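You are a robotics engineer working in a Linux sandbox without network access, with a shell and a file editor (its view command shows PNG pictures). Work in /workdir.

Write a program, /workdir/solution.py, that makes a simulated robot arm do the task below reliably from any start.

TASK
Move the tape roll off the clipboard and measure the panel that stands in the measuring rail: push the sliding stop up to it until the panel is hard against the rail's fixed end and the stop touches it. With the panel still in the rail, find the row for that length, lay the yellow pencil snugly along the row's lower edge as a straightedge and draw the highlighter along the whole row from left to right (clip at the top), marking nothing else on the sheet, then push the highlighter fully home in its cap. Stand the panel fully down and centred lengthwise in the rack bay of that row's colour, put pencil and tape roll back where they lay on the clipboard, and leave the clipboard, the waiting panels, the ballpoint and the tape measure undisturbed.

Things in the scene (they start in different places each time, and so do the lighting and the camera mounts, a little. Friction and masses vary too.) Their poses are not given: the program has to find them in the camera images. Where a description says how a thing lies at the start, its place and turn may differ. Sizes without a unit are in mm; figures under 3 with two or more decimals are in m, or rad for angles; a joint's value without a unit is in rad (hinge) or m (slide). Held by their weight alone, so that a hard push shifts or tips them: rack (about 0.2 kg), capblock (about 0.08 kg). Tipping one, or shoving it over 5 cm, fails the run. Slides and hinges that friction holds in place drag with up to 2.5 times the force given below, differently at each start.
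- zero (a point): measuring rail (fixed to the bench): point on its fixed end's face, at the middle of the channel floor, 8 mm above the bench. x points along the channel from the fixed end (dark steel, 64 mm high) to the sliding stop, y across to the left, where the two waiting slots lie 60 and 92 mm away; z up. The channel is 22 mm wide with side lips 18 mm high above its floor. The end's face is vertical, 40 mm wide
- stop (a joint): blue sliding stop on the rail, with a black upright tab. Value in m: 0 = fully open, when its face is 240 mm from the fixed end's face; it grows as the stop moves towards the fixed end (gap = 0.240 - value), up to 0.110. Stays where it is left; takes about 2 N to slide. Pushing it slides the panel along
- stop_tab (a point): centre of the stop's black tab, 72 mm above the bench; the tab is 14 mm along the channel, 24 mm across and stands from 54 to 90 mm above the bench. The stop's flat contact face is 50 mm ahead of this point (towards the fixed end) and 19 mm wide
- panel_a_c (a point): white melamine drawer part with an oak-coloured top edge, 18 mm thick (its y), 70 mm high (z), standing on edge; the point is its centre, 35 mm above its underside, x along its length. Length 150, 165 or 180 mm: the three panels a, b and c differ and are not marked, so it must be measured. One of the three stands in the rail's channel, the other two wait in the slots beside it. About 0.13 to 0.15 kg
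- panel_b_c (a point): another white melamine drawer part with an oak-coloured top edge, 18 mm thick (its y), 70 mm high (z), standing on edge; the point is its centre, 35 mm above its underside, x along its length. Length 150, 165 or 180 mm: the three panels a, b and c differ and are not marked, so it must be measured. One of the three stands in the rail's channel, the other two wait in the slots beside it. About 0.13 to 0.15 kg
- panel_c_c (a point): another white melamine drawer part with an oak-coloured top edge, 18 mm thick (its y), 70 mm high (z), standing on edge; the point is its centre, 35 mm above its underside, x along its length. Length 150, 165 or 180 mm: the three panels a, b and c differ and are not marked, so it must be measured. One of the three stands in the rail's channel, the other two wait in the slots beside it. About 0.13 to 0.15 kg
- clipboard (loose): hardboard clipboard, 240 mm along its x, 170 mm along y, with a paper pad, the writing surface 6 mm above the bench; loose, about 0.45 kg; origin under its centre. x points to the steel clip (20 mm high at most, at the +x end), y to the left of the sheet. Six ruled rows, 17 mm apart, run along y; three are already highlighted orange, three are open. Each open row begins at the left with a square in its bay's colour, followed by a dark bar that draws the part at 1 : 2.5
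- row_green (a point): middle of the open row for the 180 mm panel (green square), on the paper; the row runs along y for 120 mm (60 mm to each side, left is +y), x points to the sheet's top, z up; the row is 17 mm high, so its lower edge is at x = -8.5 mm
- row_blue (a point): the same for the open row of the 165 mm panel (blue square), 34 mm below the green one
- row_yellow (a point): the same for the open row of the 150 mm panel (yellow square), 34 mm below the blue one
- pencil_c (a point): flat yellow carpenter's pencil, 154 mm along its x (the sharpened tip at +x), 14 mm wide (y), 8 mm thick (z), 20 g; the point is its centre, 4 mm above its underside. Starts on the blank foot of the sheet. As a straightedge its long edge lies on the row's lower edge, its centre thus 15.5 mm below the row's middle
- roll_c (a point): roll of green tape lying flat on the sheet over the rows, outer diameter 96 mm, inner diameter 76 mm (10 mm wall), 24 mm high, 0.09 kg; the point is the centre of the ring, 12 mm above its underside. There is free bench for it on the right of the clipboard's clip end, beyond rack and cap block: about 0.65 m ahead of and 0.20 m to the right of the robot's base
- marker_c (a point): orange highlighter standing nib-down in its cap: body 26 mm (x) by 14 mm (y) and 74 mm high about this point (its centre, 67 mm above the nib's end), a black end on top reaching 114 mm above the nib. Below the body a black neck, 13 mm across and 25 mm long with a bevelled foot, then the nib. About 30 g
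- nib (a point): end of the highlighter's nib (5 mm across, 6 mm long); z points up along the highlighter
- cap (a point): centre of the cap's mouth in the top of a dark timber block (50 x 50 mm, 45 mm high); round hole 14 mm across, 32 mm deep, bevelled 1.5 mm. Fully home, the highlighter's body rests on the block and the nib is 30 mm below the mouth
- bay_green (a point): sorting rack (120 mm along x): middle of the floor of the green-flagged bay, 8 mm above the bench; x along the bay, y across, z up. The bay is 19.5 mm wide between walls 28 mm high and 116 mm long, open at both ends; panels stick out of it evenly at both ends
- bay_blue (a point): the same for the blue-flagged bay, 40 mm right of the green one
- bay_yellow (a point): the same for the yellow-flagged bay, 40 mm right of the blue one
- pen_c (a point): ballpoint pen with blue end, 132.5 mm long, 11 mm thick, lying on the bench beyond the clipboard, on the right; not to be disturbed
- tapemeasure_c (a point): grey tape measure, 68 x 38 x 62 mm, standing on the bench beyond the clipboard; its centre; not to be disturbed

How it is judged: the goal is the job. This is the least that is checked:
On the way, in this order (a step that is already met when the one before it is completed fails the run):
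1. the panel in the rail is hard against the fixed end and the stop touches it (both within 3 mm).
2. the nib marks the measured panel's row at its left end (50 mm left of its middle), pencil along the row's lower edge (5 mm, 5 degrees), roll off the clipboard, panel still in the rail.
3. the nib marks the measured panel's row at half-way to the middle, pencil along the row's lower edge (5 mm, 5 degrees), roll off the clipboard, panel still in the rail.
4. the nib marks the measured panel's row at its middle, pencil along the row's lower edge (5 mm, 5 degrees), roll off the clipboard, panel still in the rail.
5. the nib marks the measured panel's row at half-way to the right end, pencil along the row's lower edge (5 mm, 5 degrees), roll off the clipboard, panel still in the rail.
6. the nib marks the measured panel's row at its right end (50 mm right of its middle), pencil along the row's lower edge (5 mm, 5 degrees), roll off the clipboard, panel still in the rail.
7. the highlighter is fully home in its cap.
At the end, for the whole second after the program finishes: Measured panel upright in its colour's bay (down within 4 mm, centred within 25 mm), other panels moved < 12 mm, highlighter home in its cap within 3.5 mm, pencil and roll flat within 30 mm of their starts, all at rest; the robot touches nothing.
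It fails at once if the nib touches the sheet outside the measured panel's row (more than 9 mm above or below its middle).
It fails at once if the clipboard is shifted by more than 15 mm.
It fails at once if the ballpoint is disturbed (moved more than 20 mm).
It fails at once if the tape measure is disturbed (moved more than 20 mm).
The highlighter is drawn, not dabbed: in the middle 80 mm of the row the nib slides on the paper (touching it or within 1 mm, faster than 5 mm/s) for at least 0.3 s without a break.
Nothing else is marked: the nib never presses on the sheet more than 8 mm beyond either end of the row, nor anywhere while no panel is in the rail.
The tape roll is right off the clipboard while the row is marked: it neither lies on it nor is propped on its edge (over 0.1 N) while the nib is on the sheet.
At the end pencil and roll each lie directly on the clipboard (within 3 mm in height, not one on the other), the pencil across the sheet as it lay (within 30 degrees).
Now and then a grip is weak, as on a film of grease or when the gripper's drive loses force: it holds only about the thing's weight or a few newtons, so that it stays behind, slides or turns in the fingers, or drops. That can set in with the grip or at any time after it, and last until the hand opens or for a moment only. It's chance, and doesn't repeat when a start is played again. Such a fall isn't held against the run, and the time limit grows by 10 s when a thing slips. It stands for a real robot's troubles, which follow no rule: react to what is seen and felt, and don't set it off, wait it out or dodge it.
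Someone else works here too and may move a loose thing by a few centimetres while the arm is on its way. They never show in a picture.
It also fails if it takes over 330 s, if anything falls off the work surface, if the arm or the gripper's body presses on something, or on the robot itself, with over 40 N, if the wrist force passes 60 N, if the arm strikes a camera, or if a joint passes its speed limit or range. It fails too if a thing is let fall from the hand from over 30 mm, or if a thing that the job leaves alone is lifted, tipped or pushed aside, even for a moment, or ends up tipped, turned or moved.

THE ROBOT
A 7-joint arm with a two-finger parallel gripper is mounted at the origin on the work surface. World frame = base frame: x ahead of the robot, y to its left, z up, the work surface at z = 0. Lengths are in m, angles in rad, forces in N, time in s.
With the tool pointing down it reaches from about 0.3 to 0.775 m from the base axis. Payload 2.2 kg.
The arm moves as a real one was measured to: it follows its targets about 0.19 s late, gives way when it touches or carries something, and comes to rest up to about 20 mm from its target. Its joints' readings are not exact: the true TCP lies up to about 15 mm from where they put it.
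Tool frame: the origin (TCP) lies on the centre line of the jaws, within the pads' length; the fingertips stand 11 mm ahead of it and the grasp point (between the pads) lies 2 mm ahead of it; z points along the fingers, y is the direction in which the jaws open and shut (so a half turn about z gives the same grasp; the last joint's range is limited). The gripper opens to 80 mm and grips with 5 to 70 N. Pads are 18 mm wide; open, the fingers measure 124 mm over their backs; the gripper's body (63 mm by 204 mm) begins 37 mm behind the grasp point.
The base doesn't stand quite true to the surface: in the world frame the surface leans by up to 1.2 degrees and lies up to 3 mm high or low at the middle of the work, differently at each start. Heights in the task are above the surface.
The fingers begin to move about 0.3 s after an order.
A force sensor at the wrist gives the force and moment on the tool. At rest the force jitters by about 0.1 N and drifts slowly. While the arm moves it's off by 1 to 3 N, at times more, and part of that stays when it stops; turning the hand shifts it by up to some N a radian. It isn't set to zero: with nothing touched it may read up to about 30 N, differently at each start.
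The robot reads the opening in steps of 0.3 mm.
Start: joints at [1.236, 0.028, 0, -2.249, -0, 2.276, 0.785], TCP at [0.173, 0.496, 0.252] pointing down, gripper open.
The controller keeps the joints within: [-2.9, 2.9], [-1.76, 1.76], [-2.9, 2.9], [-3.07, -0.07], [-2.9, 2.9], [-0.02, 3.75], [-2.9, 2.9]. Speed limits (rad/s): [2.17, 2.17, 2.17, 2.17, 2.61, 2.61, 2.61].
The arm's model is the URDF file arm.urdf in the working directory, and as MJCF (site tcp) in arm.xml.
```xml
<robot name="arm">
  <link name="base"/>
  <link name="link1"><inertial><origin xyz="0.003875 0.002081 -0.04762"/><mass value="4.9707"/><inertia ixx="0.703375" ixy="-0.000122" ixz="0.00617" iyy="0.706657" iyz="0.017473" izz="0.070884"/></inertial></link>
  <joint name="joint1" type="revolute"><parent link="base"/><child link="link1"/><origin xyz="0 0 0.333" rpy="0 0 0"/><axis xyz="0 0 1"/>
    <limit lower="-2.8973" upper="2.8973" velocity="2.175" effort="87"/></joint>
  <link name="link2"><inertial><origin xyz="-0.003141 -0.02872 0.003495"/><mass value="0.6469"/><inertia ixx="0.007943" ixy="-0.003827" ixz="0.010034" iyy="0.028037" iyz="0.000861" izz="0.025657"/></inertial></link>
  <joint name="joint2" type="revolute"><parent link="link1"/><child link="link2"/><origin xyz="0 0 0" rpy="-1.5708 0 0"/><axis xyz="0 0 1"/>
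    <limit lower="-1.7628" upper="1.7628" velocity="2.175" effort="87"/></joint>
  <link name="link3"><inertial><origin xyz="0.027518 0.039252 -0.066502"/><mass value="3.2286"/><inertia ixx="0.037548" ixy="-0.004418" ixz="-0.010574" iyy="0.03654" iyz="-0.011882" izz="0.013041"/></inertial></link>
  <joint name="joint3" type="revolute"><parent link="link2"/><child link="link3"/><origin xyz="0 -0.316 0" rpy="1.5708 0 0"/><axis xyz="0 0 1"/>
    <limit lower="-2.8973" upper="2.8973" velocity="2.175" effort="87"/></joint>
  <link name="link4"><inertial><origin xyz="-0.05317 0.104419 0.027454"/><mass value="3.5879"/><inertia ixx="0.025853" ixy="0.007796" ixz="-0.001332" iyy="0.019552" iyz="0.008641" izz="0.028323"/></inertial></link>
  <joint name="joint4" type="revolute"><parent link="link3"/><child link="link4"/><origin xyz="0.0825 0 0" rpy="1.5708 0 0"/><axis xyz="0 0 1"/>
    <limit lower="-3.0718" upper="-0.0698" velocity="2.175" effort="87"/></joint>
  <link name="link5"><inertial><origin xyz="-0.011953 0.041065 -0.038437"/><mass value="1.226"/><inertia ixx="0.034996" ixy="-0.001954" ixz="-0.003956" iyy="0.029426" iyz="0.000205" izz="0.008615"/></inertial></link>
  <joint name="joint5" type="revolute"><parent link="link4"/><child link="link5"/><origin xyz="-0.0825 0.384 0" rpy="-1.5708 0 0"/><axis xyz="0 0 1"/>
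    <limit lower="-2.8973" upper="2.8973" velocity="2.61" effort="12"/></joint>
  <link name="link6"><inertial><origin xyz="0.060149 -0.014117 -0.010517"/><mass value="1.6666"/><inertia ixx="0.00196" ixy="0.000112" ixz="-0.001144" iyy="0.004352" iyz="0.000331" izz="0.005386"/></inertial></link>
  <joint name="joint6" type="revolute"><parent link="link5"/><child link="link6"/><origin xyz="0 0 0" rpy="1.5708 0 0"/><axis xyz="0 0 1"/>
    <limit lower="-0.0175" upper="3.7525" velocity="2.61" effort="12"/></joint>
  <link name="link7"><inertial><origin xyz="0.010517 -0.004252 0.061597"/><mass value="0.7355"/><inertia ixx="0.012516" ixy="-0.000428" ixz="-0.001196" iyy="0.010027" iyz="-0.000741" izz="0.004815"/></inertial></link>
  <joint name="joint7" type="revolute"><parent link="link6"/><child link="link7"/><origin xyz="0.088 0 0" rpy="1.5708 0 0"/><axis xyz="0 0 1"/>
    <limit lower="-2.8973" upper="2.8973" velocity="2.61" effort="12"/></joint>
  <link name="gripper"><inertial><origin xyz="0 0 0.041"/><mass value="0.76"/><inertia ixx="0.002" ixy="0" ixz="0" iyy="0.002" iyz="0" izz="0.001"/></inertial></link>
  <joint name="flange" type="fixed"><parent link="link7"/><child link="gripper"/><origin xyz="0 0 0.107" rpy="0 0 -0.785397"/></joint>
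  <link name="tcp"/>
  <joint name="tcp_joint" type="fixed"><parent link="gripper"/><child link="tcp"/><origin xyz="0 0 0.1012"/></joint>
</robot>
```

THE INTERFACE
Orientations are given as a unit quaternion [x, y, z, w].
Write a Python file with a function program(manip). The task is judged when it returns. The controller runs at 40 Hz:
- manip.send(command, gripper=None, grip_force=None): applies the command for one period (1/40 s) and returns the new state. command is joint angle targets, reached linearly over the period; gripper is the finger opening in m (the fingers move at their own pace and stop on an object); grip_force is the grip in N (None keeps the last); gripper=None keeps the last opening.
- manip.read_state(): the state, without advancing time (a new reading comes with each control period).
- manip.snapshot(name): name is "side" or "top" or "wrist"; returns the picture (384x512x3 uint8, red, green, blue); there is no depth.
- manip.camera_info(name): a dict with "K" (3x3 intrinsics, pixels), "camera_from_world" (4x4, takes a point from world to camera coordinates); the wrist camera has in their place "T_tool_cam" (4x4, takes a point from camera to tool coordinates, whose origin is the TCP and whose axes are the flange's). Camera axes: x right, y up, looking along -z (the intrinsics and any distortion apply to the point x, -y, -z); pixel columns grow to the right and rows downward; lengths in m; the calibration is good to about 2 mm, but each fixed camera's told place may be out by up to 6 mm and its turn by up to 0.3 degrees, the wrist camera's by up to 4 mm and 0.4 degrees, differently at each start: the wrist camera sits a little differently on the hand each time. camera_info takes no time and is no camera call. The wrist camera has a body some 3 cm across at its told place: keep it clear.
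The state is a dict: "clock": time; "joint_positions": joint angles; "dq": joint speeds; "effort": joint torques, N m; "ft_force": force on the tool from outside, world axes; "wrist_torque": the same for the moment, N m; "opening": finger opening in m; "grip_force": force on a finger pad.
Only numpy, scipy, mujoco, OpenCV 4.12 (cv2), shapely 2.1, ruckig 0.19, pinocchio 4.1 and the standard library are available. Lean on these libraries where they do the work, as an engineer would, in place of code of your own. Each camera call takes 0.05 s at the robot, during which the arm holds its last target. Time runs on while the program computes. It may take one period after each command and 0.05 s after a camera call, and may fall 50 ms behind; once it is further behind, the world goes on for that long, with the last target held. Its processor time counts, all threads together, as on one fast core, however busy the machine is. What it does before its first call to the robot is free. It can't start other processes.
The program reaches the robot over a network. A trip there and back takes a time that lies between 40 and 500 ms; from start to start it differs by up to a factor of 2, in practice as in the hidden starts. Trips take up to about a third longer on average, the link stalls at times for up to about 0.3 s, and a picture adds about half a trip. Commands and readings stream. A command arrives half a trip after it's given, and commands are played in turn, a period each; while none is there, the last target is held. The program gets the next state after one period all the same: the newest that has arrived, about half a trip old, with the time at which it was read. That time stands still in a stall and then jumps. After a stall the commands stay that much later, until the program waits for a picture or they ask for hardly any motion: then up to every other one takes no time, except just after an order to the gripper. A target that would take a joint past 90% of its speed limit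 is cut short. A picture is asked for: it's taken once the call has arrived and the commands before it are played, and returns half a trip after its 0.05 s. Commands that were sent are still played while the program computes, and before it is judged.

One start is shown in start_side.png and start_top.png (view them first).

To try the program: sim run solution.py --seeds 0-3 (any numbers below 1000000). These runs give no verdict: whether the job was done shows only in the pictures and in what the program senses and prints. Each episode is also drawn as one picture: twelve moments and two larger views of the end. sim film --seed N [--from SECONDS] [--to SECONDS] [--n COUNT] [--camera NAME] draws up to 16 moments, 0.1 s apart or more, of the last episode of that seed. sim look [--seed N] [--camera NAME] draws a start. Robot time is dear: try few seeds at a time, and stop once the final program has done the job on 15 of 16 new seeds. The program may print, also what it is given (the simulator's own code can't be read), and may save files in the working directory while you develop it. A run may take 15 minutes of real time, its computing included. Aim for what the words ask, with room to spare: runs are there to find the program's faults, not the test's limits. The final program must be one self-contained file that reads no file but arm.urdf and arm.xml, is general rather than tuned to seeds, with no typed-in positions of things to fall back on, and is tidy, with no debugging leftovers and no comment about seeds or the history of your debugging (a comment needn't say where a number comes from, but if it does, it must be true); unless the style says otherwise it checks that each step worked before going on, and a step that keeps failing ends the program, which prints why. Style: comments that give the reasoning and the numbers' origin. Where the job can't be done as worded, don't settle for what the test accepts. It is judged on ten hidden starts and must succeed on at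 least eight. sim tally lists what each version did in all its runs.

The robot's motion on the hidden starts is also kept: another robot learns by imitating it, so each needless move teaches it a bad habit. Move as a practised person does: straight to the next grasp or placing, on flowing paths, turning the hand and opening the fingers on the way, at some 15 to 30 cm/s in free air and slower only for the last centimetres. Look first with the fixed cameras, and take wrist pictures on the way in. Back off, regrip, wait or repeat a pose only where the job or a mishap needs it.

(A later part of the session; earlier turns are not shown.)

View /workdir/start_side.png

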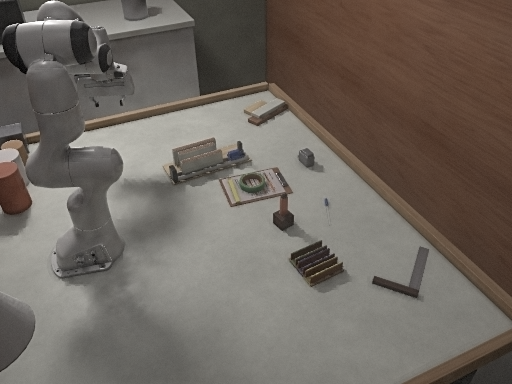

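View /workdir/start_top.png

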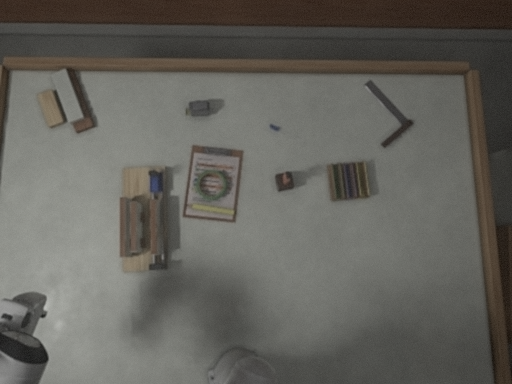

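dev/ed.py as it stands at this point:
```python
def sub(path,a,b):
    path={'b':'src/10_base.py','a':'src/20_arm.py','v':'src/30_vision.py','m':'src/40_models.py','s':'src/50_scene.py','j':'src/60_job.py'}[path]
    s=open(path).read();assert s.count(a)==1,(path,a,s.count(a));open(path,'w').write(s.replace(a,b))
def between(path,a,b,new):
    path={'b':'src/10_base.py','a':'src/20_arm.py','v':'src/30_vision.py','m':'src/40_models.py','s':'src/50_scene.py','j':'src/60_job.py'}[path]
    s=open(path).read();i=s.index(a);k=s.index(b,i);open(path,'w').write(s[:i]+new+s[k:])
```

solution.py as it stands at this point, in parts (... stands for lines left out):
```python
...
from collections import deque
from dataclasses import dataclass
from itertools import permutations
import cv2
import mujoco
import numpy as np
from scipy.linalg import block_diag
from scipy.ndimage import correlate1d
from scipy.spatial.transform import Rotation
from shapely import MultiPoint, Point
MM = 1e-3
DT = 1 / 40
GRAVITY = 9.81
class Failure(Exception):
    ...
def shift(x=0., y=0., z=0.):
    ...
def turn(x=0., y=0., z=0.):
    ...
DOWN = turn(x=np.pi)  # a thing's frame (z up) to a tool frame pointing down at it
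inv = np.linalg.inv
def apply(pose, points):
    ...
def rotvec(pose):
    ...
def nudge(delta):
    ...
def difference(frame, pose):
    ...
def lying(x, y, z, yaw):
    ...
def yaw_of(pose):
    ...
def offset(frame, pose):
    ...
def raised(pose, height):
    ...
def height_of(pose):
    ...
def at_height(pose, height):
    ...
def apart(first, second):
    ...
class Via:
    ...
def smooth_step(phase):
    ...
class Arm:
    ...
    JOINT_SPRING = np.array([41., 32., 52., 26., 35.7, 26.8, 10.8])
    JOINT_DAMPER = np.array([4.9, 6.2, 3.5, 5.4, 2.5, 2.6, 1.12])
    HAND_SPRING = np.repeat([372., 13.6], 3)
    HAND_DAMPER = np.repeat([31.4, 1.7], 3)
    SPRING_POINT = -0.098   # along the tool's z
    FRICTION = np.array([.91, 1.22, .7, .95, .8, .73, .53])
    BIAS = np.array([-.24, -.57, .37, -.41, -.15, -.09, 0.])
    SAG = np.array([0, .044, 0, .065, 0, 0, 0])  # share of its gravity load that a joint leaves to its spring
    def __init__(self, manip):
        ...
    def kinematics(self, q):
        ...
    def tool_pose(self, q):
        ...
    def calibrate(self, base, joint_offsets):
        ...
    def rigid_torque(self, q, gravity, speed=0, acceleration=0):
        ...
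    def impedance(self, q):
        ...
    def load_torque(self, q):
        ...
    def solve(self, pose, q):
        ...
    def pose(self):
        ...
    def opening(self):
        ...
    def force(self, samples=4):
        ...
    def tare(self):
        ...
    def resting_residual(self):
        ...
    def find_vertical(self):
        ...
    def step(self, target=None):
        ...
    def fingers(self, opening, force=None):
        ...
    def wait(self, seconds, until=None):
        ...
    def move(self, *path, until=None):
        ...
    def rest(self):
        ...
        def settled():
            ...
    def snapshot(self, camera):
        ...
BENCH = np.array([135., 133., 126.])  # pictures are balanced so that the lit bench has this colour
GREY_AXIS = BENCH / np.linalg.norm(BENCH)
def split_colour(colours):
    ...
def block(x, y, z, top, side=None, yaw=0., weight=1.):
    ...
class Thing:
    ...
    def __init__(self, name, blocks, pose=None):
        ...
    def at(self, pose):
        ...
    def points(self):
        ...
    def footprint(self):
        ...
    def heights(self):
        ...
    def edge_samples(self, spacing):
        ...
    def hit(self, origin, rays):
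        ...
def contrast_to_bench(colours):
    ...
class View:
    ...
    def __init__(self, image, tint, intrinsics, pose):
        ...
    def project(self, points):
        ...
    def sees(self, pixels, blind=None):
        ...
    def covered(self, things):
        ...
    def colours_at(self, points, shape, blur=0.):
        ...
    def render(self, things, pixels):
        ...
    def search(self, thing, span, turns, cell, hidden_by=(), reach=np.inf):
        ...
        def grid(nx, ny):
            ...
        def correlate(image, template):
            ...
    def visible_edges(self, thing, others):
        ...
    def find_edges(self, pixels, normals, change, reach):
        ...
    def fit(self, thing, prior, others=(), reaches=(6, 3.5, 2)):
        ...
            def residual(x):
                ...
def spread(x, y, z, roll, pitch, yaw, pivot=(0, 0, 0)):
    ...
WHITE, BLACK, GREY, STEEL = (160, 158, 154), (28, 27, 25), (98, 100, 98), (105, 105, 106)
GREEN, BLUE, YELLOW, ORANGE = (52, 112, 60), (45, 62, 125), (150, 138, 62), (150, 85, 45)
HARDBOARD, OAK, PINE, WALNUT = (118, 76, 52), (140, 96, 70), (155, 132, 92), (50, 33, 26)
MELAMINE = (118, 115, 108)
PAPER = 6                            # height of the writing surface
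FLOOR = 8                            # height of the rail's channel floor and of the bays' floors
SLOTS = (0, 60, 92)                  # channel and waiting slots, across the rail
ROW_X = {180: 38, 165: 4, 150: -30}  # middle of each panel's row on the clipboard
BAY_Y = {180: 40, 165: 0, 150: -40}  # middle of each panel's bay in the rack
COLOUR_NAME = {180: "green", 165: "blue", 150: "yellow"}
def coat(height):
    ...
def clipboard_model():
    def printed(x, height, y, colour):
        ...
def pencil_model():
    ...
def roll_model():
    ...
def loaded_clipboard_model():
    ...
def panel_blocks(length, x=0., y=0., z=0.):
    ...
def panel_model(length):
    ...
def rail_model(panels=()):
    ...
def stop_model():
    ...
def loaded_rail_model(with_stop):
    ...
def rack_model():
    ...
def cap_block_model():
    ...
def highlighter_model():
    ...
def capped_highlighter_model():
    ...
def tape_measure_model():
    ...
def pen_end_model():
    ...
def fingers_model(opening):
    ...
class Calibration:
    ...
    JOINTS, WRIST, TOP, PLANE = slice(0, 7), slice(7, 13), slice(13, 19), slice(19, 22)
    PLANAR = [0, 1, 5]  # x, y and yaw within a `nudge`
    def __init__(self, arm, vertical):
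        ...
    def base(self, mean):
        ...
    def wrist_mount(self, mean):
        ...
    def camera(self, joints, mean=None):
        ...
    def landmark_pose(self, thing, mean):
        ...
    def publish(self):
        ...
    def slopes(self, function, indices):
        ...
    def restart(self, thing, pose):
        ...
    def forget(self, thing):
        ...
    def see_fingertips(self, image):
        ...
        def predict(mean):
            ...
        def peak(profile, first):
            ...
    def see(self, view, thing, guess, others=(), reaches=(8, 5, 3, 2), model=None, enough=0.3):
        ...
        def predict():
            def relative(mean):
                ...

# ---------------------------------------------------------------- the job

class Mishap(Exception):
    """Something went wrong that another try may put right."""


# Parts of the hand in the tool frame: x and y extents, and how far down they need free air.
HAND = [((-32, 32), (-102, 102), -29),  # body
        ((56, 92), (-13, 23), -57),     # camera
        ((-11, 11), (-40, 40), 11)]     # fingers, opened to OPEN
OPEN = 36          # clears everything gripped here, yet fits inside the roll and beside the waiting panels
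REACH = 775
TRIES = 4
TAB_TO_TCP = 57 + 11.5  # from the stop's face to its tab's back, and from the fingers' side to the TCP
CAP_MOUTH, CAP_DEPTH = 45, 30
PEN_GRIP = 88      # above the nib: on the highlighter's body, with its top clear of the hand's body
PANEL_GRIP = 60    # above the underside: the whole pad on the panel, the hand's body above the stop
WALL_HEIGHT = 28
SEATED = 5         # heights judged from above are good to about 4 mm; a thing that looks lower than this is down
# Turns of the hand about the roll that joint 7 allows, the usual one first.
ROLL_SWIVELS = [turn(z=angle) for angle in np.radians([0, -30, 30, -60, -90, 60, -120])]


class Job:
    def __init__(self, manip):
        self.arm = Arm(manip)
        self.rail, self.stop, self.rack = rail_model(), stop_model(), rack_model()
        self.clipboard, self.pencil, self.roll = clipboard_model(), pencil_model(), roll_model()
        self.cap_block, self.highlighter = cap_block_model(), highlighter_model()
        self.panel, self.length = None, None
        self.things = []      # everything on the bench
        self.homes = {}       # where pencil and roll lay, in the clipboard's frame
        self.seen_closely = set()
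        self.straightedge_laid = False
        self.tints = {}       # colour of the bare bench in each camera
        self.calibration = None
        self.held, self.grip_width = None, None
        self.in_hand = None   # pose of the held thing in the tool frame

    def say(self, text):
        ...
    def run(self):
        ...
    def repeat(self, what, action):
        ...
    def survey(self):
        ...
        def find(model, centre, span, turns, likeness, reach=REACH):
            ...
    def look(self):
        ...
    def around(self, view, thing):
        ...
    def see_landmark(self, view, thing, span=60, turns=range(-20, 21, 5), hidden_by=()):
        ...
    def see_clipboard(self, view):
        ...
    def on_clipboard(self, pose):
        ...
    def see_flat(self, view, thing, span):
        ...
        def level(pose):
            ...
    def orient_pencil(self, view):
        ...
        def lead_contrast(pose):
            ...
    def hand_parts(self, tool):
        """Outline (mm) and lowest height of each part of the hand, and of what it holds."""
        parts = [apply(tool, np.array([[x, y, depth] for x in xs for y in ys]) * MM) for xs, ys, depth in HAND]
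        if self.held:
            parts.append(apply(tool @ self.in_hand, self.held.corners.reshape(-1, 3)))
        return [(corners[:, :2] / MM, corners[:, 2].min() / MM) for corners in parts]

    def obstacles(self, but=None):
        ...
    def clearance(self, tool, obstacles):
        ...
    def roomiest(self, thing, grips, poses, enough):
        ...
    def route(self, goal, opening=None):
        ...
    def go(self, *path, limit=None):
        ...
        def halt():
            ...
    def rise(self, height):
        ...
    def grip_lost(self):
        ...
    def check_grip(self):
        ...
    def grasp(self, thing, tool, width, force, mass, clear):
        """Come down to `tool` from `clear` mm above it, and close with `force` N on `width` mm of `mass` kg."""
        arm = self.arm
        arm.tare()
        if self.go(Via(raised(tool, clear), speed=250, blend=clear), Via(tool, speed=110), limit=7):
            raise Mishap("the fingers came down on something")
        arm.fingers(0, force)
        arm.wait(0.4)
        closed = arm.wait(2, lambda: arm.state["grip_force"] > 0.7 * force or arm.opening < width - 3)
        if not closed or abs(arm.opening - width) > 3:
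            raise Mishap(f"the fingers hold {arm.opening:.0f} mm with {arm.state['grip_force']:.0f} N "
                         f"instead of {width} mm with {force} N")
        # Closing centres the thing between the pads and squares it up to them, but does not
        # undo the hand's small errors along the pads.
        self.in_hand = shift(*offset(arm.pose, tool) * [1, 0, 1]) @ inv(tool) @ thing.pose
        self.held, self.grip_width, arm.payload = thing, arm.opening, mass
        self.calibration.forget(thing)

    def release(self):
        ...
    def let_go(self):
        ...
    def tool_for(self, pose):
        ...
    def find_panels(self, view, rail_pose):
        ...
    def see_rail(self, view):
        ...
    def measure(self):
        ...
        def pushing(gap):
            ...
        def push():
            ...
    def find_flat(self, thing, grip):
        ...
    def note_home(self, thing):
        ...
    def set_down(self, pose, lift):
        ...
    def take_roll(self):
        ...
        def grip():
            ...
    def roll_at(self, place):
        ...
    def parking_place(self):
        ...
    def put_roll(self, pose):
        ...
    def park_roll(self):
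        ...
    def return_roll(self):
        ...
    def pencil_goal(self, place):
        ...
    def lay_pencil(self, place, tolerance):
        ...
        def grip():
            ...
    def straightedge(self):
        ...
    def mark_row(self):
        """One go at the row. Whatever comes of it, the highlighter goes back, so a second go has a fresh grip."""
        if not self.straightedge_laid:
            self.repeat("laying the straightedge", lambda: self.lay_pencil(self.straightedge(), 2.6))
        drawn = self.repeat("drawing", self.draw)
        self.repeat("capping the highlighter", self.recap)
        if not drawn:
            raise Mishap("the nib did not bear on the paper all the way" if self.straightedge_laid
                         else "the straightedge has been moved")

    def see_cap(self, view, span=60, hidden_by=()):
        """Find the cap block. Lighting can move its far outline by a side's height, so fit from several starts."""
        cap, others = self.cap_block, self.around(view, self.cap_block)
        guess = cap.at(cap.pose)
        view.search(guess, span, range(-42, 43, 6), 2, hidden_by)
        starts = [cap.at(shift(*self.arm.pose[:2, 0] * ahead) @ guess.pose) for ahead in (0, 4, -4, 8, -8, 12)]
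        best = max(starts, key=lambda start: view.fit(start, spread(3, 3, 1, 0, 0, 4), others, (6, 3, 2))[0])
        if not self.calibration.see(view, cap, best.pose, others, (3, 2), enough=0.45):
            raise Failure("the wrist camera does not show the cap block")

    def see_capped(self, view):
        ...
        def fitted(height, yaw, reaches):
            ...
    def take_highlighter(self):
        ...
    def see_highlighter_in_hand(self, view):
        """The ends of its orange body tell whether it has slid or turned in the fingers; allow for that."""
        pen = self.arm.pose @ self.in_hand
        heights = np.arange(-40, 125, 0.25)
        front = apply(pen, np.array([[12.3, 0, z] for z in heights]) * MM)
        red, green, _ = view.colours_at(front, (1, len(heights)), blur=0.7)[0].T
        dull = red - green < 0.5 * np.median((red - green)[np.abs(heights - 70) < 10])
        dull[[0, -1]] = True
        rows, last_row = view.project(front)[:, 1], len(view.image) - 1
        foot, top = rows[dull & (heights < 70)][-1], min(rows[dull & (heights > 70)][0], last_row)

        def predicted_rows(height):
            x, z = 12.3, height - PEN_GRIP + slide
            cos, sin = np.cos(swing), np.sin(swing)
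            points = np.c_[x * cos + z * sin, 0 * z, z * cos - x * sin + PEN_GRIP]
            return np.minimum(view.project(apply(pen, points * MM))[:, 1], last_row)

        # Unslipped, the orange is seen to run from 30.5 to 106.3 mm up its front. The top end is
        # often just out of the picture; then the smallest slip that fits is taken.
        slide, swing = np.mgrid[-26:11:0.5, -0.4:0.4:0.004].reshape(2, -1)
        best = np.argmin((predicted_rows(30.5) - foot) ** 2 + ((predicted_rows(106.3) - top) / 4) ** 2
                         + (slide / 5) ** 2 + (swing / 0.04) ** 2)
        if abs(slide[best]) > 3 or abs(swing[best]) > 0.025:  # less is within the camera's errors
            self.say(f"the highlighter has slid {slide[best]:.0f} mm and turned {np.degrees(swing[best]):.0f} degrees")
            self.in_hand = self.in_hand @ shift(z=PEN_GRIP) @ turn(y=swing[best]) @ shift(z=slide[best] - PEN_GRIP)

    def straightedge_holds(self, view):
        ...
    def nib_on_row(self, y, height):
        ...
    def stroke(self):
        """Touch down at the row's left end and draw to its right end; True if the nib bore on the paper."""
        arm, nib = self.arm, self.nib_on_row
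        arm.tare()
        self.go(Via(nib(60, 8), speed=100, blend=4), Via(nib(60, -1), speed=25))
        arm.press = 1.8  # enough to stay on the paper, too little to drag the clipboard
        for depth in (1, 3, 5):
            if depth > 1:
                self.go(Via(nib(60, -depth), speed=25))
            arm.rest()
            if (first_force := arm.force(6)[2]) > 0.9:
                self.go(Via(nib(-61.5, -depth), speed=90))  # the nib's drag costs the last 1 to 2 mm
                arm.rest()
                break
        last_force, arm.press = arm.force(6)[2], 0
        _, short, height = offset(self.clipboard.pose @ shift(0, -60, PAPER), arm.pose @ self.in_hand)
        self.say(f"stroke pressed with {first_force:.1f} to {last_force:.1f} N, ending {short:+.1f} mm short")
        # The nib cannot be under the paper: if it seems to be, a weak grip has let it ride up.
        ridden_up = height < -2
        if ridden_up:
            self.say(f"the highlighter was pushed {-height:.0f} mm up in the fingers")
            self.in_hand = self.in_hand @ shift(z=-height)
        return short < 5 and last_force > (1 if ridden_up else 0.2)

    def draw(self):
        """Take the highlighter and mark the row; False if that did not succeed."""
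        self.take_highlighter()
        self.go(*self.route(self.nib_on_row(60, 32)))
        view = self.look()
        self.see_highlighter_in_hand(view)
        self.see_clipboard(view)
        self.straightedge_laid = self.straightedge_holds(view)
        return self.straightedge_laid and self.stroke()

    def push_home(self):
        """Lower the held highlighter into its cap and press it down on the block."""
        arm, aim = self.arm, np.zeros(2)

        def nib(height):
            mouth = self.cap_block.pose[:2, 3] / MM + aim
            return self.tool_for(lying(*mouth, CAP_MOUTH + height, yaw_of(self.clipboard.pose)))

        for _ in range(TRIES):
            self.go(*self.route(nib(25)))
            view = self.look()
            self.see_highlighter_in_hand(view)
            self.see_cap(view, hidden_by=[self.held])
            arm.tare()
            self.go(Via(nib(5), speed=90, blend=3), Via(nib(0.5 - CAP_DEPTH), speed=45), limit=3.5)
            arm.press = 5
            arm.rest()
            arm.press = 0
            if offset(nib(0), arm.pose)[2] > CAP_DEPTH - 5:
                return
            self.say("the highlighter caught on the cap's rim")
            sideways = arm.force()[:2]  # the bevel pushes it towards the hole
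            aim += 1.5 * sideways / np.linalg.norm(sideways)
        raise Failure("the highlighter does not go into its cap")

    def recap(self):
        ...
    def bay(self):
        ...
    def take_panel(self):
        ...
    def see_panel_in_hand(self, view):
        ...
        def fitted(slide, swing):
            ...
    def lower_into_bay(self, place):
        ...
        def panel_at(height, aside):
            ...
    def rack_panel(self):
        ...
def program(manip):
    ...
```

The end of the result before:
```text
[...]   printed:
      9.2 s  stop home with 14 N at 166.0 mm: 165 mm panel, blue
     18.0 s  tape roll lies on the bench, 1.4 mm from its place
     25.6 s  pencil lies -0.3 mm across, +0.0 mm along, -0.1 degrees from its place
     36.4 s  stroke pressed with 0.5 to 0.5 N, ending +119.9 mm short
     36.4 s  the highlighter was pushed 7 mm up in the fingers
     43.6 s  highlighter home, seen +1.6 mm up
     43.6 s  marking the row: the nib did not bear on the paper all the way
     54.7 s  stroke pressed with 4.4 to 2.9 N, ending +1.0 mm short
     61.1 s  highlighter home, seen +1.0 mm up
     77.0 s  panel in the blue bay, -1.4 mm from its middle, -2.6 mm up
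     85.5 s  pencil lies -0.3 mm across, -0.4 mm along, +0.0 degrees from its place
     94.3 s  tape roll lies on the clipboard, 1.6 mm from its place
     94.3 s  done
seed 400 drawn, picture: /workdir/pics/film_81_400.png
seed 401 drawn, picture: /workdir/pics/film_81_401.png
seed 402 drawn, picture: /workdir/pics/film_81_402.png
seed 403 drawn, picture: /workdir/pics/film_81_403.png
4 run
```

```bash
cd /workdir && sim run solution.py --seeds 404-407 | tee dev/final_b.txt
```

```text
seed 404: ran (80.56 s, 2.02 s of it while the program computed)
  peaks (forces smoothed over 0.04 s; joint_speed as a share of its limit): {'wrist_N': 13.12, 'joint_speed': 0.64}; upsets: ['rack was moved 27 mm at 15.1 s']
  printed:
      8.1 s  stop home with 12 N at 148.6 mm: 150 mm panel, yellow
     19.2 s  tape roll lies on the bench, 0.7 mm from its place
     27.4 s  pencil lies -0.1 mm across, +0.1 mm along, -0.0 degrees from its place
     39.2 s  stroke pressed with 3.4 to 2.7 N, ending +1.5 mm short
     45.0 s  highlighter home, seen +2.7 mm up
     59.5 s  panel in the yellow bay, -1.2 mm from its middle, -1.9 mm up
     67.1 s  pencil lies -0.4 mm across, -0.0 mm along, +0.0 degrees from its place
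     79.1 s  tape roll lies on the clipboard, 1.8 mm from its place
     79.1 s  done
seed 405: ran (75.43 s, 2.02 s of it while the program computed)
  peaks (forces smoothed over 0.04 s; joint_speed as a share of its limit): {'wrist_N': 14.11, 'joint_speed': 0.65}
  printed:
      9.1 s  stop home with 13 N at 180.7 mm: 180 mm panel, green
     17.8 s  tape roll lies on the bench, 0.4 mm from its place
     24.5 s  pencil lies -0.1 mm across, -0.1 mm along, -0.2 degrees from its place
     37.0 s  stroke pressed with 2.3 to 2.2 N, ending +1.1 mm short
     43.2 s  highlighter home, seen +1.9 mm up
     58.3 s  panel in the green bay, -0.9 mm from its middle, -3.4 mm up
     66.4 s  pencil lies -0.4 mm across, +0.3 mm along, +0.1 degrees from its place
     73.9 s  tape roll lies on the clipboard, 0.6 mm from its place
     73.9 s  done
seed 406: ran (78.86 s, 2.17 s of it while the program computed)
  peaks (forces smoothed over 0.04 s; joint_speed as a share of its limit): {'wrist_N': 13.24, 'joint_speed': 0.65}
  printed:
      8.8 s  stop home with 13 N at 165.2 mm: 165 mm panel, blue
     19.4 s  tape roll lies on the bench, 0.9 mm from its place
     27.4 s  pencil lies -0.1 mm across, -0.1 mm along, +0.0 degrees from its place
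     39.1 s  stroke pressed with 1.8 to 1.7 N, ending +0.4 mm short
     45.1 s  highlighter home, seen -1.1 mm up
     58.9 s  panel in the blue bay, -0.8 mm from its middle, -2.1 mm up
     66.5 s  pencil lies -0.7 mm across, +0.2 mm along, +0.2 degrees from its place
     77.4 s  tape roll lies on the clipboard, 1.4 mm from its place
     77.4 s  done
seed 407: ran (71.23 s, 2.02 s of it while the program computed)
  peaks (forces smoothed over 0.04 s; joint_speed as a share of its limit): {'wrist_N': 14.53, 'joint_speed': 0.65}
  printed:
      8.1 s  stop home with 13 N at 165.9 mm: 165 mm panel, blue
     16.6 s  tape roll lies on the bench, 2.2 mm from its place
     23.2 s  pencil lies -0.3 mm across, +0.1 mm along, +0.0 degrees from its place
     34.6 s  stroke pressed with 1.0 to 2.2 N, ending +0.4 mm short
     40.5 s  highlighter home, seen -1.1 mm up
     54.4 s  panel in the blue bay, -0.9 mm from its middle, -2.2 mm up
     62.3 s  pencil lies -0.3 mm across, +0.2 mm along, +0.0 degrees from its place
     69.7 s  tape roll lies on the clipboard, 3.5 mm from its place
     69.7 s  done
seed 404 drawn, picture: /workdir/pics/film_85_404.png
seed 405 drawn, picture: /workdir/pics/film_85_405.png
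seed 406 drawn, picture: /workdir/pics/film_85_406.png
seed 407 drawn, picture: /workdir/pics/film_85_407.png
4 run
```

```bash
cd /workdir && sim run solution.py --seeds 408-411 | tee dev/final_c.txt
```

```text
seed 408: ran (73.73 s, 2.16 s of it while the program computed)
  peaks (forces smoothed over 0.04 s; joint_speed as a share of its limit): {'wrist_N': 14.32, 'joint_speed': 0.62}; upsets: ['rack was moved 26 mm at 15.6 s']
  printed:
      9.9 s  stop home with 14 N at 181.2 mm: 180 mm panel, green
     18.7 s  tape roll lies on the bench, 1.2 mm from its place
     25.6 s  pencil lies -0.3 mm across, +0.3 mm along, -0.0 degrees from its place
     37.7 s  stroke pressed with 4.0 to 3.3 N, ending +0.9 mm short
     43.9 s  highlighter home, seen -0.7 mm up
     57.1 s  panel in the green bay, -2.6 mm from its middle, -4.2 mm up
     64.9 s  pencil lies -0.4 mm across, +0.2 mm along, +0.0 degrees from its place
     72.2 s  tape roll lies on the clipboard, 1.3 mm from its place
     72.2 s  done
seed 409: ran (76.34 s, 1.93 s of it while the program computed)
  peaks (forces smoothed over 0.04 s; joint_speed as a share of its limit): {'wrist_N': 12.22, 'joint_speed': 0.65}
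  printed:
      7.9 s  stop home with 11 N at 148.0 mm: 150 mm panel, yellow
     17.3 s  tape roll lies on the bench, 2.1 mm from its place
     24.3 s  pencil lies +0.1 mm across, -0.4 mm along, +0.2 degrees from its place
     36.5 s  stroke pressed with 4.1 to 3.1 N, ending +0.8 mm short
     42.6 s  highlighter home, seen +1.3 mm up
     57.1 s  panel in the yellow bay, -2.3 mm from its middle, -2.4 mm up
     65.4 s  pencil lies -0.3 mm across, +0.3 mm along, +0.1 degrees from its place
     74.8 s  tape roll lies on the clipboard, 0.4 mm from its place
     74.8 s  done
seed 410: ran (78.87 s, 2.05 s of it while the program computed)
  peaks (forces smoothed over 0.04 s; joint_speed as a share of its limit): {'wrist_N': 13.27, 'joint_speed': 0.65}
  printed:
      8.9 s  stop home with 12 N at 179.6 mm: 180 mm panel, green
     19.2 s  tape roll lies on the bench, 1.5 mm from its place
     27.1 s  pencil lies +0.3 mm across, +0.1 mm along, +0.5 degrees from its place
     38.6 s  stroke pressed with 2.9 to 3.9 N, ending +2.3 mm short
     44.5 s  highlighter home, seen -0.0 mm up
     58.7 s  panel in the green bay, -1.6 mm from its middle, -4.2 mm up
     67.1 s  pencil lies -0.2 mm across, -0.2 mm along, +0.0 degrees from its place
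     77.3 s  tape roll lies on the clipboard, 1.8 mm from its place
     77.3 s  done
seed 411: ran (77.98 s, 2.12 s of it while the program computed)
  peaks (forces smoothed over 0.04 s; joint_speed as a share of its limit): {'wrist_N': 16.59, 'joint_speed': 0.62}; upsets: ['rack was moved 29 mm at 53.1 s']
  printed:
      9.2 s  stop home with 16 N at 182.6 mm: 180 mm panel, green
     18.8 s  tape roll lies on the bench, 0.3 mm from its place
     26.3 s  pencil lies -0.1 mm across, +0.1 mm along, -0.0 degrees from its place
     38.2 s  stroke pressed with 1.1 to 1.8 N, ending +0.8 mm short
     44.4 s  highlighter home, seen +1.7 mm up
     58.8 s  panel in the green bay, -1.9 mm from its middle, -4.0 mm up
     67.3 s  pencil lies -0.3 mm across, -0.2 mm along, +0.0 degrees from its place
     76.5 s  tape roll lies on the clipboard, 0.6 mm from its place
     76.5 s  done
seed 408 drawn, picture: /workdir/pics/film_89_408.png
seed 409 drawn, picture: /workdir/pics/film_89_409.png
seed 410 drawn, picture: /workdir/pics/film_89_410.png
seed 411 drawn, picture: /workdir/pics/film_89_411.png
4 run
```

```bash
cd /workdir && sim run solution.py --seeds 412-415 | tee dev/final_d.txt
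```

```text
seed 412: ran (34.11 s, 1.43 s of it while the program computed)
  peaks (forces smoothed over 0.04 s; joint_speed as a share of its limit): {'wrist_N': 14.05, 'joint_speed': 0.65}
  printed:
      9.3 s  stop home with 13 N at 166.1 mm: 165 mm panel, blue
     17.9 s  tape roll lies on the bench, 2.4 mm from its place
     24.7 s  pencil lies -0.1 mm across, +0.0 mm along, -0.1 degrees from its place
     32.5 s  the highlighter has slid -13 mm and turned 16 degrees
     32.5 s  giving up: the wrist camera does not show the clipboard
seed 413: ran (75.78 s, 2.22 s of it while the program computed)
  peaks (forces smoothed over 0.04 s; joint_speed as a share of its limit): {'wrist_N': 12.75, 'joint_speed': 0.65}; upsets: ['rack was moved 29 mm at 53.3 s']
  printed:
      8.4 s  stop home with 11 N at 148.9 mm: 150 mm panel, yellow
     17.0 s  tape roll lies on the bench, 0.6 mm from its place
     23.2 s  pencil lies -0.1 mm across, +0.4 mm along, -0.1 degrees from its place
     28.9 s  drawing: the highlighter slipped out of the fingers
     39.7 s  stroke pressed with 3.5 to 2.7 N, ending +1.6 mm short
     45.4 s  highlighter home, seen -1.0 mm up
     59.6 s  panel in the yellow bay, -1.1 mm from its middle, -2.8 mm up
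     67.2 s  pencil lies -0.4 mm across, +0.7 mm along, +0.0 degrees from its place
     74.3 s  tape roll lies on the clipboard, 2.1 mm from its place
     74.3 s  done
seed 414: ran (83.77 s, 2.24 s of it while the program computed)
  peaks (forces smoothed over 0.04 s; joint_speed as a share of its limit): {'wrist_N': 14.21, 'joint_speed': 0.64}
  printed:
      9.2 s  stop home with 13 N at 180.1 mm: 180 mm panel, green
     18.3 s  tape roll lies on the bench, 2.1 mm from its place
     25.9 s  pencil lies -0.3 mm across, +0.3 mm along, -0.2 degrees from its place
     31.9 s  drawing: the highlighter slipped out of the fingers
     43.4 s  stroke pressed with 1.0 to 2.1 N, ending +0.3 mm short
     49.9 s  highlighter home, seen -0.2 mm up
     65.1 s  panel in the green bay, -2.7 mm from its middle, -3.5 mm up
     73.6 s  pencil lies -0.7 mm across, +0.2 mm along, -0.1 degrees from its place
     82.2 s  tape roll lies on the clipboard, 2.6 mm from its place
     82.2 s  done
seed 415: ran (73.76 s, 2.13 s of it while the program computed)
  peaks (forces smoothed over 0.04 s; joint_speed as a share of its limit): {'wrist_N': 14.01, 'joint_speed': 0.63}
  printed:
      8.2 s  stop home with 12 N at 179.6 mm: 180 mm panel, green
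     16.8 s  tape roll lies on the bench, 1.1 mm from its place
     23.6 s  pencil lies -0.0 mm across, -0.9 mm along, -0.1 degrees from its place
     36.0 s  stroke pressed with 3.2 to 2.8 N, ending +2.1 mm short
     42.5 s  highlighter home, seen -0.9 mm up
     56.5 s  panel in the green bay, +0.0 mm from its middle, -1.8 mm up
     64.7 s  pencil lies -0.4 mm across, -0.1 mm along, -0.2 degrees from its place
     72.3 s  tape roll lies on the clipboard, 2.0 mm from its place
     72.3 s  done
seed 412 drawn, picture: /workdir/pics/film_93_412.png
seed 413 drawn, picture: /workdir/pics/film_93_413.png
seed 414 drawn, picture: /workdir/pics/film_93_414.png
seed 415 drawn, picture: /workdir/pics/film_93_415.png
4 run
```

```bash
cd /workdir && sim film --seed 412 --from 28.5 --to 34 --n 16 --camera wrist; sim tally | tail -15; python3 - <<'E'
import cv2,glob,numpy as np
ims=[]
for s in range(400,416):
    im=cv2.imread(glob.glob(f'pics/film_*_{s}.png')[0])[675:,600:][60:330,80:520].copy();cv2.putText(im,str(s),(5,20),0,.7,(0,255,255),2);ims.append(cv2.resize(im,None,fx=1.15,fy=1.15))
cv2.imwrite('dev/v.png',np.vstack([np.hstack(ims[i:i+4]) for i in range(0,16,4)]))
E
```

```text
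picture: /workdir/pics/part_7_412.png
versions 1-34: 57 runs
version 35, dev/logged_20.py: 1 runs, on seeds 20; peak wrist force 14 N, highest fall 0 mm, largest shift of a thing to be left alone 2 mm
version 36, dev/logged_21.py: 1 runs, on seeds 21; peak wrist force 13 N, highest fall 0 mm, largest shift of a thing to be left alone 0 mm
version 37, dev/logged_22.py: 1 runs, on seeds 22; peak wrist force 15 N, highest fall 0 mm, largest shift of a thing to be left alone 1 mm
version 38, solution.py: 4 runs, on seeds 100-103; peak wrist force 15 N, highest fall 0 mm, largest shift of a thing to be left alone 196 mm
version 39, dev/logged_100.py: 1 runs, on seeds 100; peak wrist force 15 N, highest fall 0 mm, largest shift of a thing to be left alone 1 mm
version 40, dev/logged_weak.py: 1 runs, on seeds 23; peak wrist force 13 N, highest fall 0 mm, largest shift of a thing to be left alone 3 mm
version 41, solution.py: 4 runs, on seeds 200-203; peak wrist force 15 N, highest fall 0 mm, largest shift of a thing to be left alone 10 mm
version 42, dev/logged_short.py: 1 runs, on seeds 202; peak wrist force 14 N, highest fall 0 mm, largest shift of a thing to be left alone 243 mm
version 43, solution.py: 4 runs, on seeds 300-303; peak wrist force 15 N, highest fall 0 mm, largest shift of a thing to be left alone 191 mm
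version 44, dev/logged_302.py: 1 runs, on seeds 302; peak wrist force 14 N, highest fall 0 mm, largest shift of a thing to be left alone 1 mm
version 45, dev/logged_301.py: 1 runs, on seeds 301; peak wrist force 15 N, highest fall 0 mm, largest shift of a thing to be left alone 2 mm
version 46, solution.py as it stands: 16 runs, on seeds 400-415; peak wrist force 17 N, highest fall 1 mm, largest shift of a thing to be left alone 178 mm
```

View /workdir/pics/part_7_412.png

View /workdir/dev/v.png

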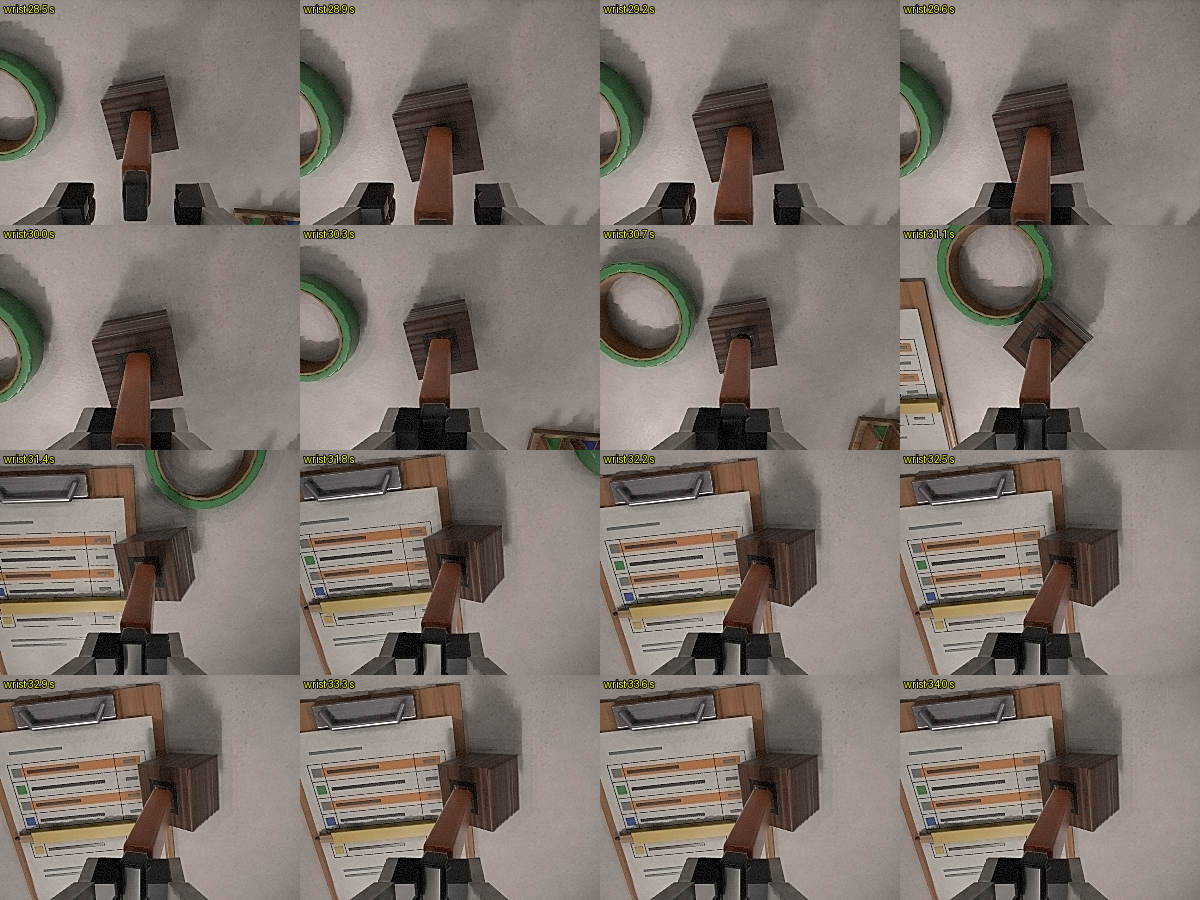

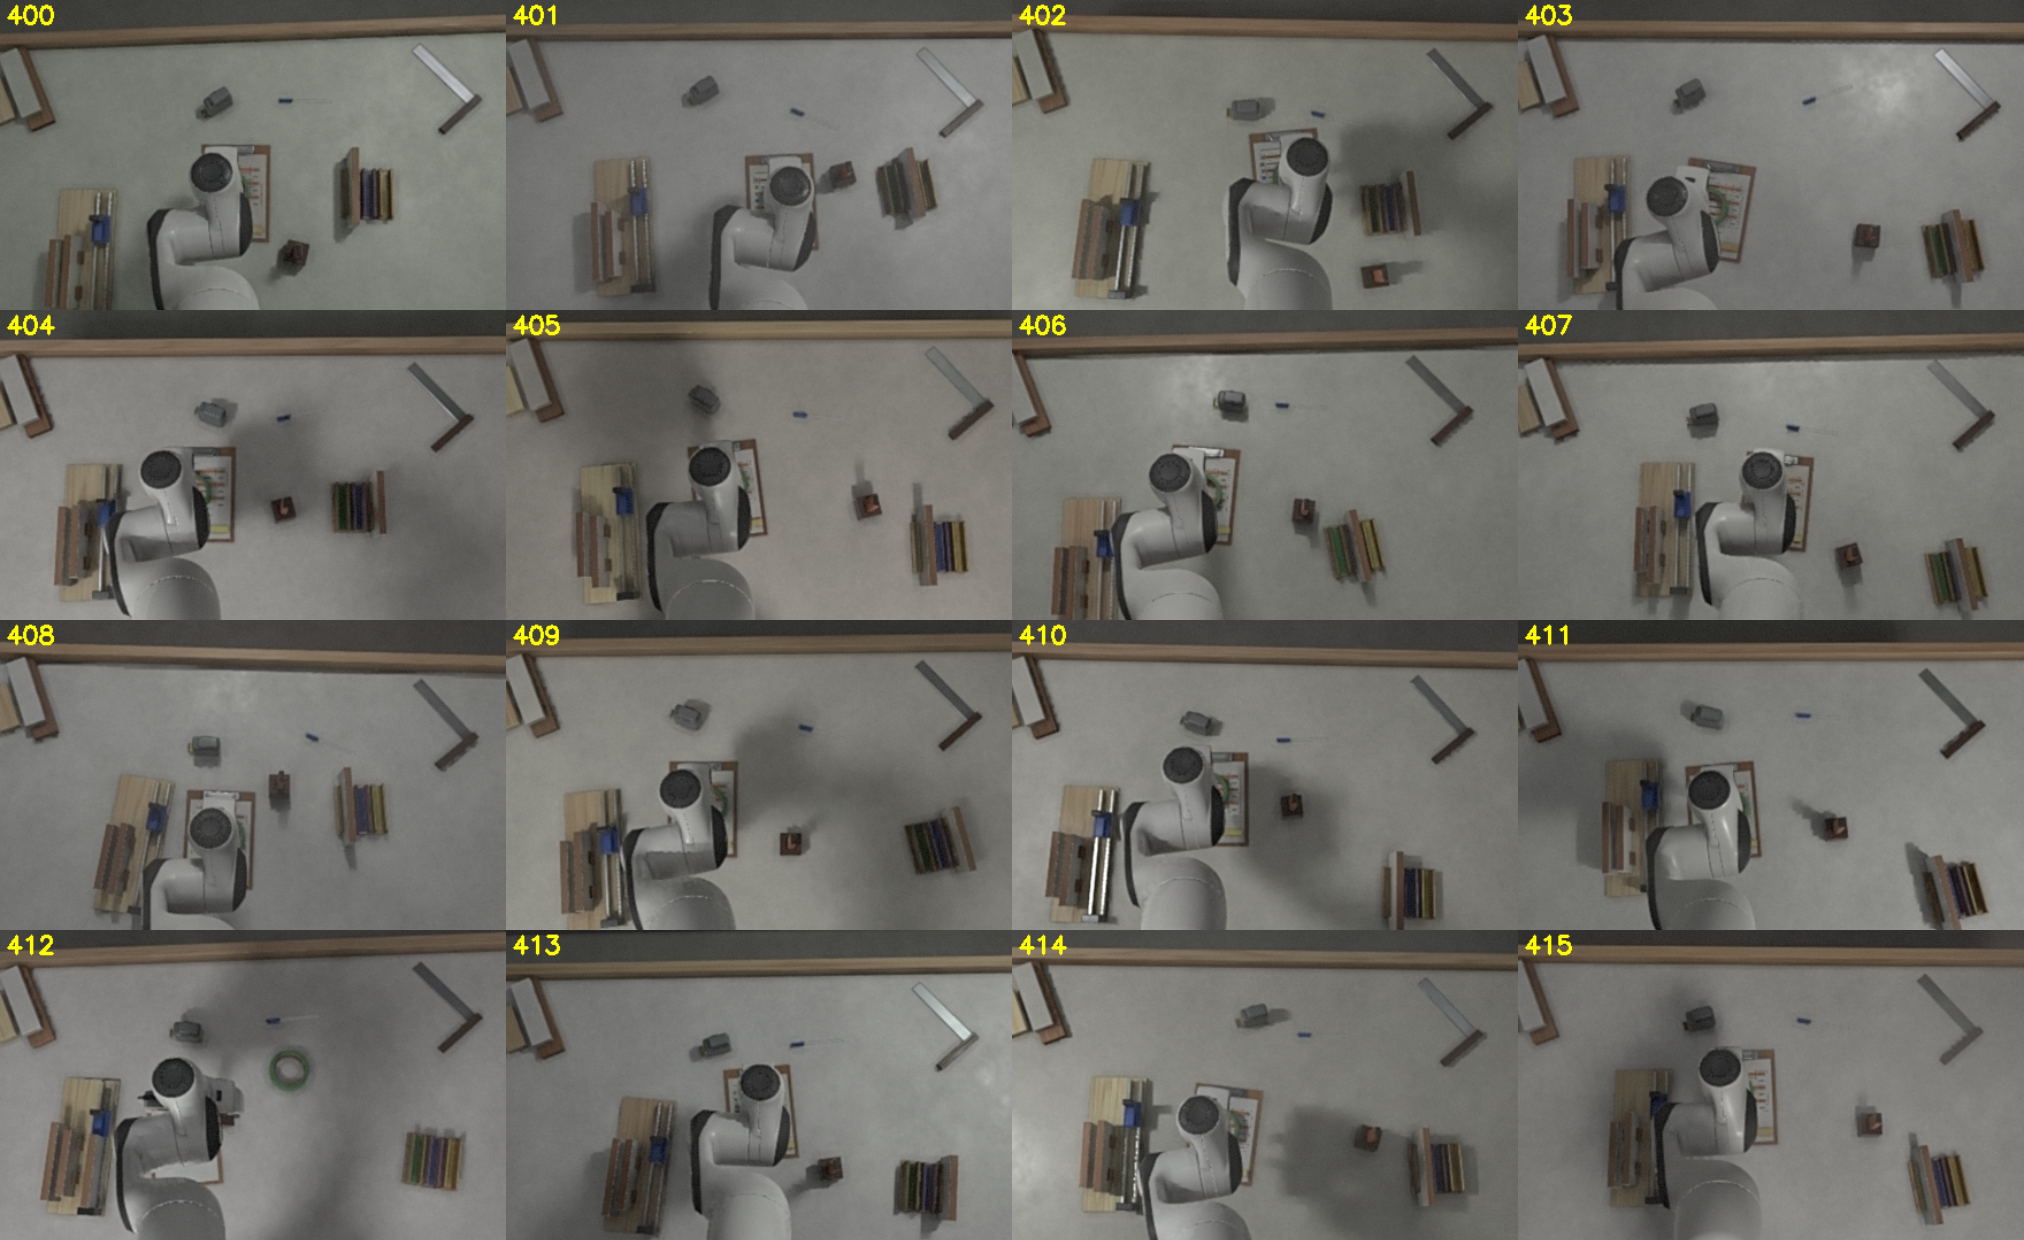

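```bash
cd /workdir && cp solution.py dev/solution_v46.py && cat > dev/p.py <<'E'
from ed import *
sub('j','''            parts.append(apply(tool @ self.in_hand, self.held.corners.reshape(-1, 3)))
''','''            # It may slide down in a weak grip and yet stay in the fingers; routes leave 15 mm anyway.
            lowest = raised(tool @ self.in_hand, -max(0, self.overlap - 10))
            parts.append(apply(lowest, self.held.corners.reshape(-1, 3)))
''')
sub('j','''        self.in_hand = None   # pose of the held thing in the tool frame
''','''        self.in_hand = None   # pose of the held thing in the tool frame
        self.overlap = None   # how far it reaches up past the fingertips when gripped
''')
sub('j','''        self.calibration.forget(thing)

    def release''','''        self.overlap = thing.heights()[1] - (height_of(tool) - FINGERTIPS)
        self.calibration.forget(thing)

    def release''')
sub('j','''# Parts of the hand in the tool frame''','''FINGERTIPS = 11    # ahead of the TCP
# Parts of the hand in the tool frame''')
between('j','HAND = [','OPEN = 36','''HAND = [((-32, 32), (-102, 102), -29),       # body
        ((56, 92), (-13, 23), -57),          # camera
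        ((-11, 11), (-40, 40), FINGERTIPS)]  # fingers, opened to OPEN
''')
sub('j','heights = np.arange(-40, 125, 0.25)','heights = np.arange(-60, 125, 0.25)')
sub('j','np.abs(heights - 70) < 10','np.abs(heights - 55) < 8')
sub('j','rows[dull & (heights < 70)][-1], min(rows[dull & (heights > 70)][0]','rows[dull & (heights < 55)][-1], min(rows[dull & (heights > 55)][0]')
sub('j','np.mgrid[-26:11:0.5,','np.mgrid[-38:11:0.5,')
sub('j','+ (slide / 5) ** 2','+ (slide / np.where(slide < 0, 15, 5)) ** 2')
between('j','        drawn = self.repeat("drawing"','    def see_cap(','''        trouble = self.repeat("drawing", self.draw)
        self.repeat("capping the highlighter", self.recap)
        if trouble:
            raise Mishap(trouble)

''')
between('j','    def draw(self)','    def push_home','''    def draw(self):
        """Take the highlighter and mark the row; returns what went wrong, if anything did."""
        self.take_highlighter()
        self.go(*self.route(self.nib_on_row(60, NIB_HOVER + 8)))
        view = self.look()
        self.see_highlighter_in_hand(view)
        if height_of(inv(self.in_hand)) > PEN_GRIP + 12:
            return "the highlighter hangs too low in the fingers to draw with"
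        self.see_clipboard(view)
        self.straightedge_laid = self.straightedge_holds(view)
        if not self.straightedge_laid:
            return "the straightedge has been moved"
        return None if self.stroke() else "the nib did not bear on the paper all the way"

''')
sub('j','self.go(*self.route(nib(25)))','self.go(*self.route(nib(NIB_HOVER)))')
sub('j','Via(nib(60, 8), speed=100, blend=4)','Via(nib(60, 8), speed=130, blend=4)')
sub('j','Via(nib(5), speed=90, blend=3)','Via(nib(5), speed=130, blend=3)')
sub('j','PANEL_GRIP = 60 ','NIB_HOVER = 42     # above pencil or cap until the grip is checked: the highlighter can slide 37 mm\nPANEL_GRIP = 60 ')
E
python3 dev/p.py; cat src/*.py > solution.py; awk 'length>120' solution.py
cat > dev/slide.py <<'E'

_g=Job.grasp;_todo=[29,17,8]
def _grasp(self,thing,*a):
    _g(self,thing,*a)
    if thing is self.highlighter and _todo:
        d=_todo.pop(0);arm=self.arm;T=arm.target
        arm.fingers(20);arm.wait(.7);arm.move(Via(raised(T,d)));arm.fingers(0,45);arm.wait(1.0);print('test slide',d,round(arm.opening,1))
Job.grasp=_grasp
E
(cat solution.py dev/slide.py; sed "s#dev/new.pkl#dev/run_412.pkl#" dev/wrap.py) > dev/logged_slide.py; sim run dev/logged_slide.py --seeds 412; sim tally | tail -1
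```

```text
seed 412: ran (127.22 s, 3.46 s of it while the program computed)
  peaks (forces smoothed over 0.04 s; joint_speed as a share of its limit): {'wrist_N': 14.15, 'joint_speed': 0.65}
  printed:
      9.2 s  stop home with 13 N at 166.2 mm: 165 mm panel, blue
     17.9 s  tape roll lies on the bench, 2.4 mm from its place
     24.6 s  pencil lies -0.2 mm across, +0.0 mm along, -0.1 degrees from its place
    test slide 29 10.4
     34.7 s  the highlighter has slid -24 mm and turned 0 degrees
     41.6 s  highlighter home, seen +2.2 mm up
     41.6 s  marking the row: the highlighter hangs too low in the fingers to draw with
     49.6 s  pencil lies -0.4 mm across, -0.4 mm along, -0.1 degrees from its place
    test slide 17 13.5
     59.7 s  the highlighter has slid -12 mm and turned 0 degrees
     66.4 s  highlighter home, seen +1.9 mm up
     66.4 s  marking the row: the highlighter hangs too low in the fingers to draw with
     74.3 s  pencil lies -0.4 mm across, -0.5 mm along, -0.2 degrees from its place
    test slide 8 13.8
     84.3 s  the highlighter has slid -4 mm and turned 0 degrees
     88.5 s  stroke pressed with 2.8 to 4.3 N, ending +1.6 mm short
     94.9 s  highlighter home, seen +2.7 mm up
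    110.1 s  panel in the blue bay, -1.1 mm from its middle, -2.1 mm up
    118.0 s  pencil lies -0.4 mm across, +0.2 mm along, -0.0 degrees from its place
    125.6 s  tape roll lies on the clipboard, 3.4 mm from its place
    125.6 s  done
    cal [0.07, 0.3, 0.48, 0.05, 1.15, -1.05, -2.48, 1.5, 1.91, 0.8, 0.01, 0.1, -0.27, -0.17, 0.75, 0.33]
seed 412 drawn, picture: /workdir/pics/film_94_412.png
1 run
The program as it stands hasn't run.
```

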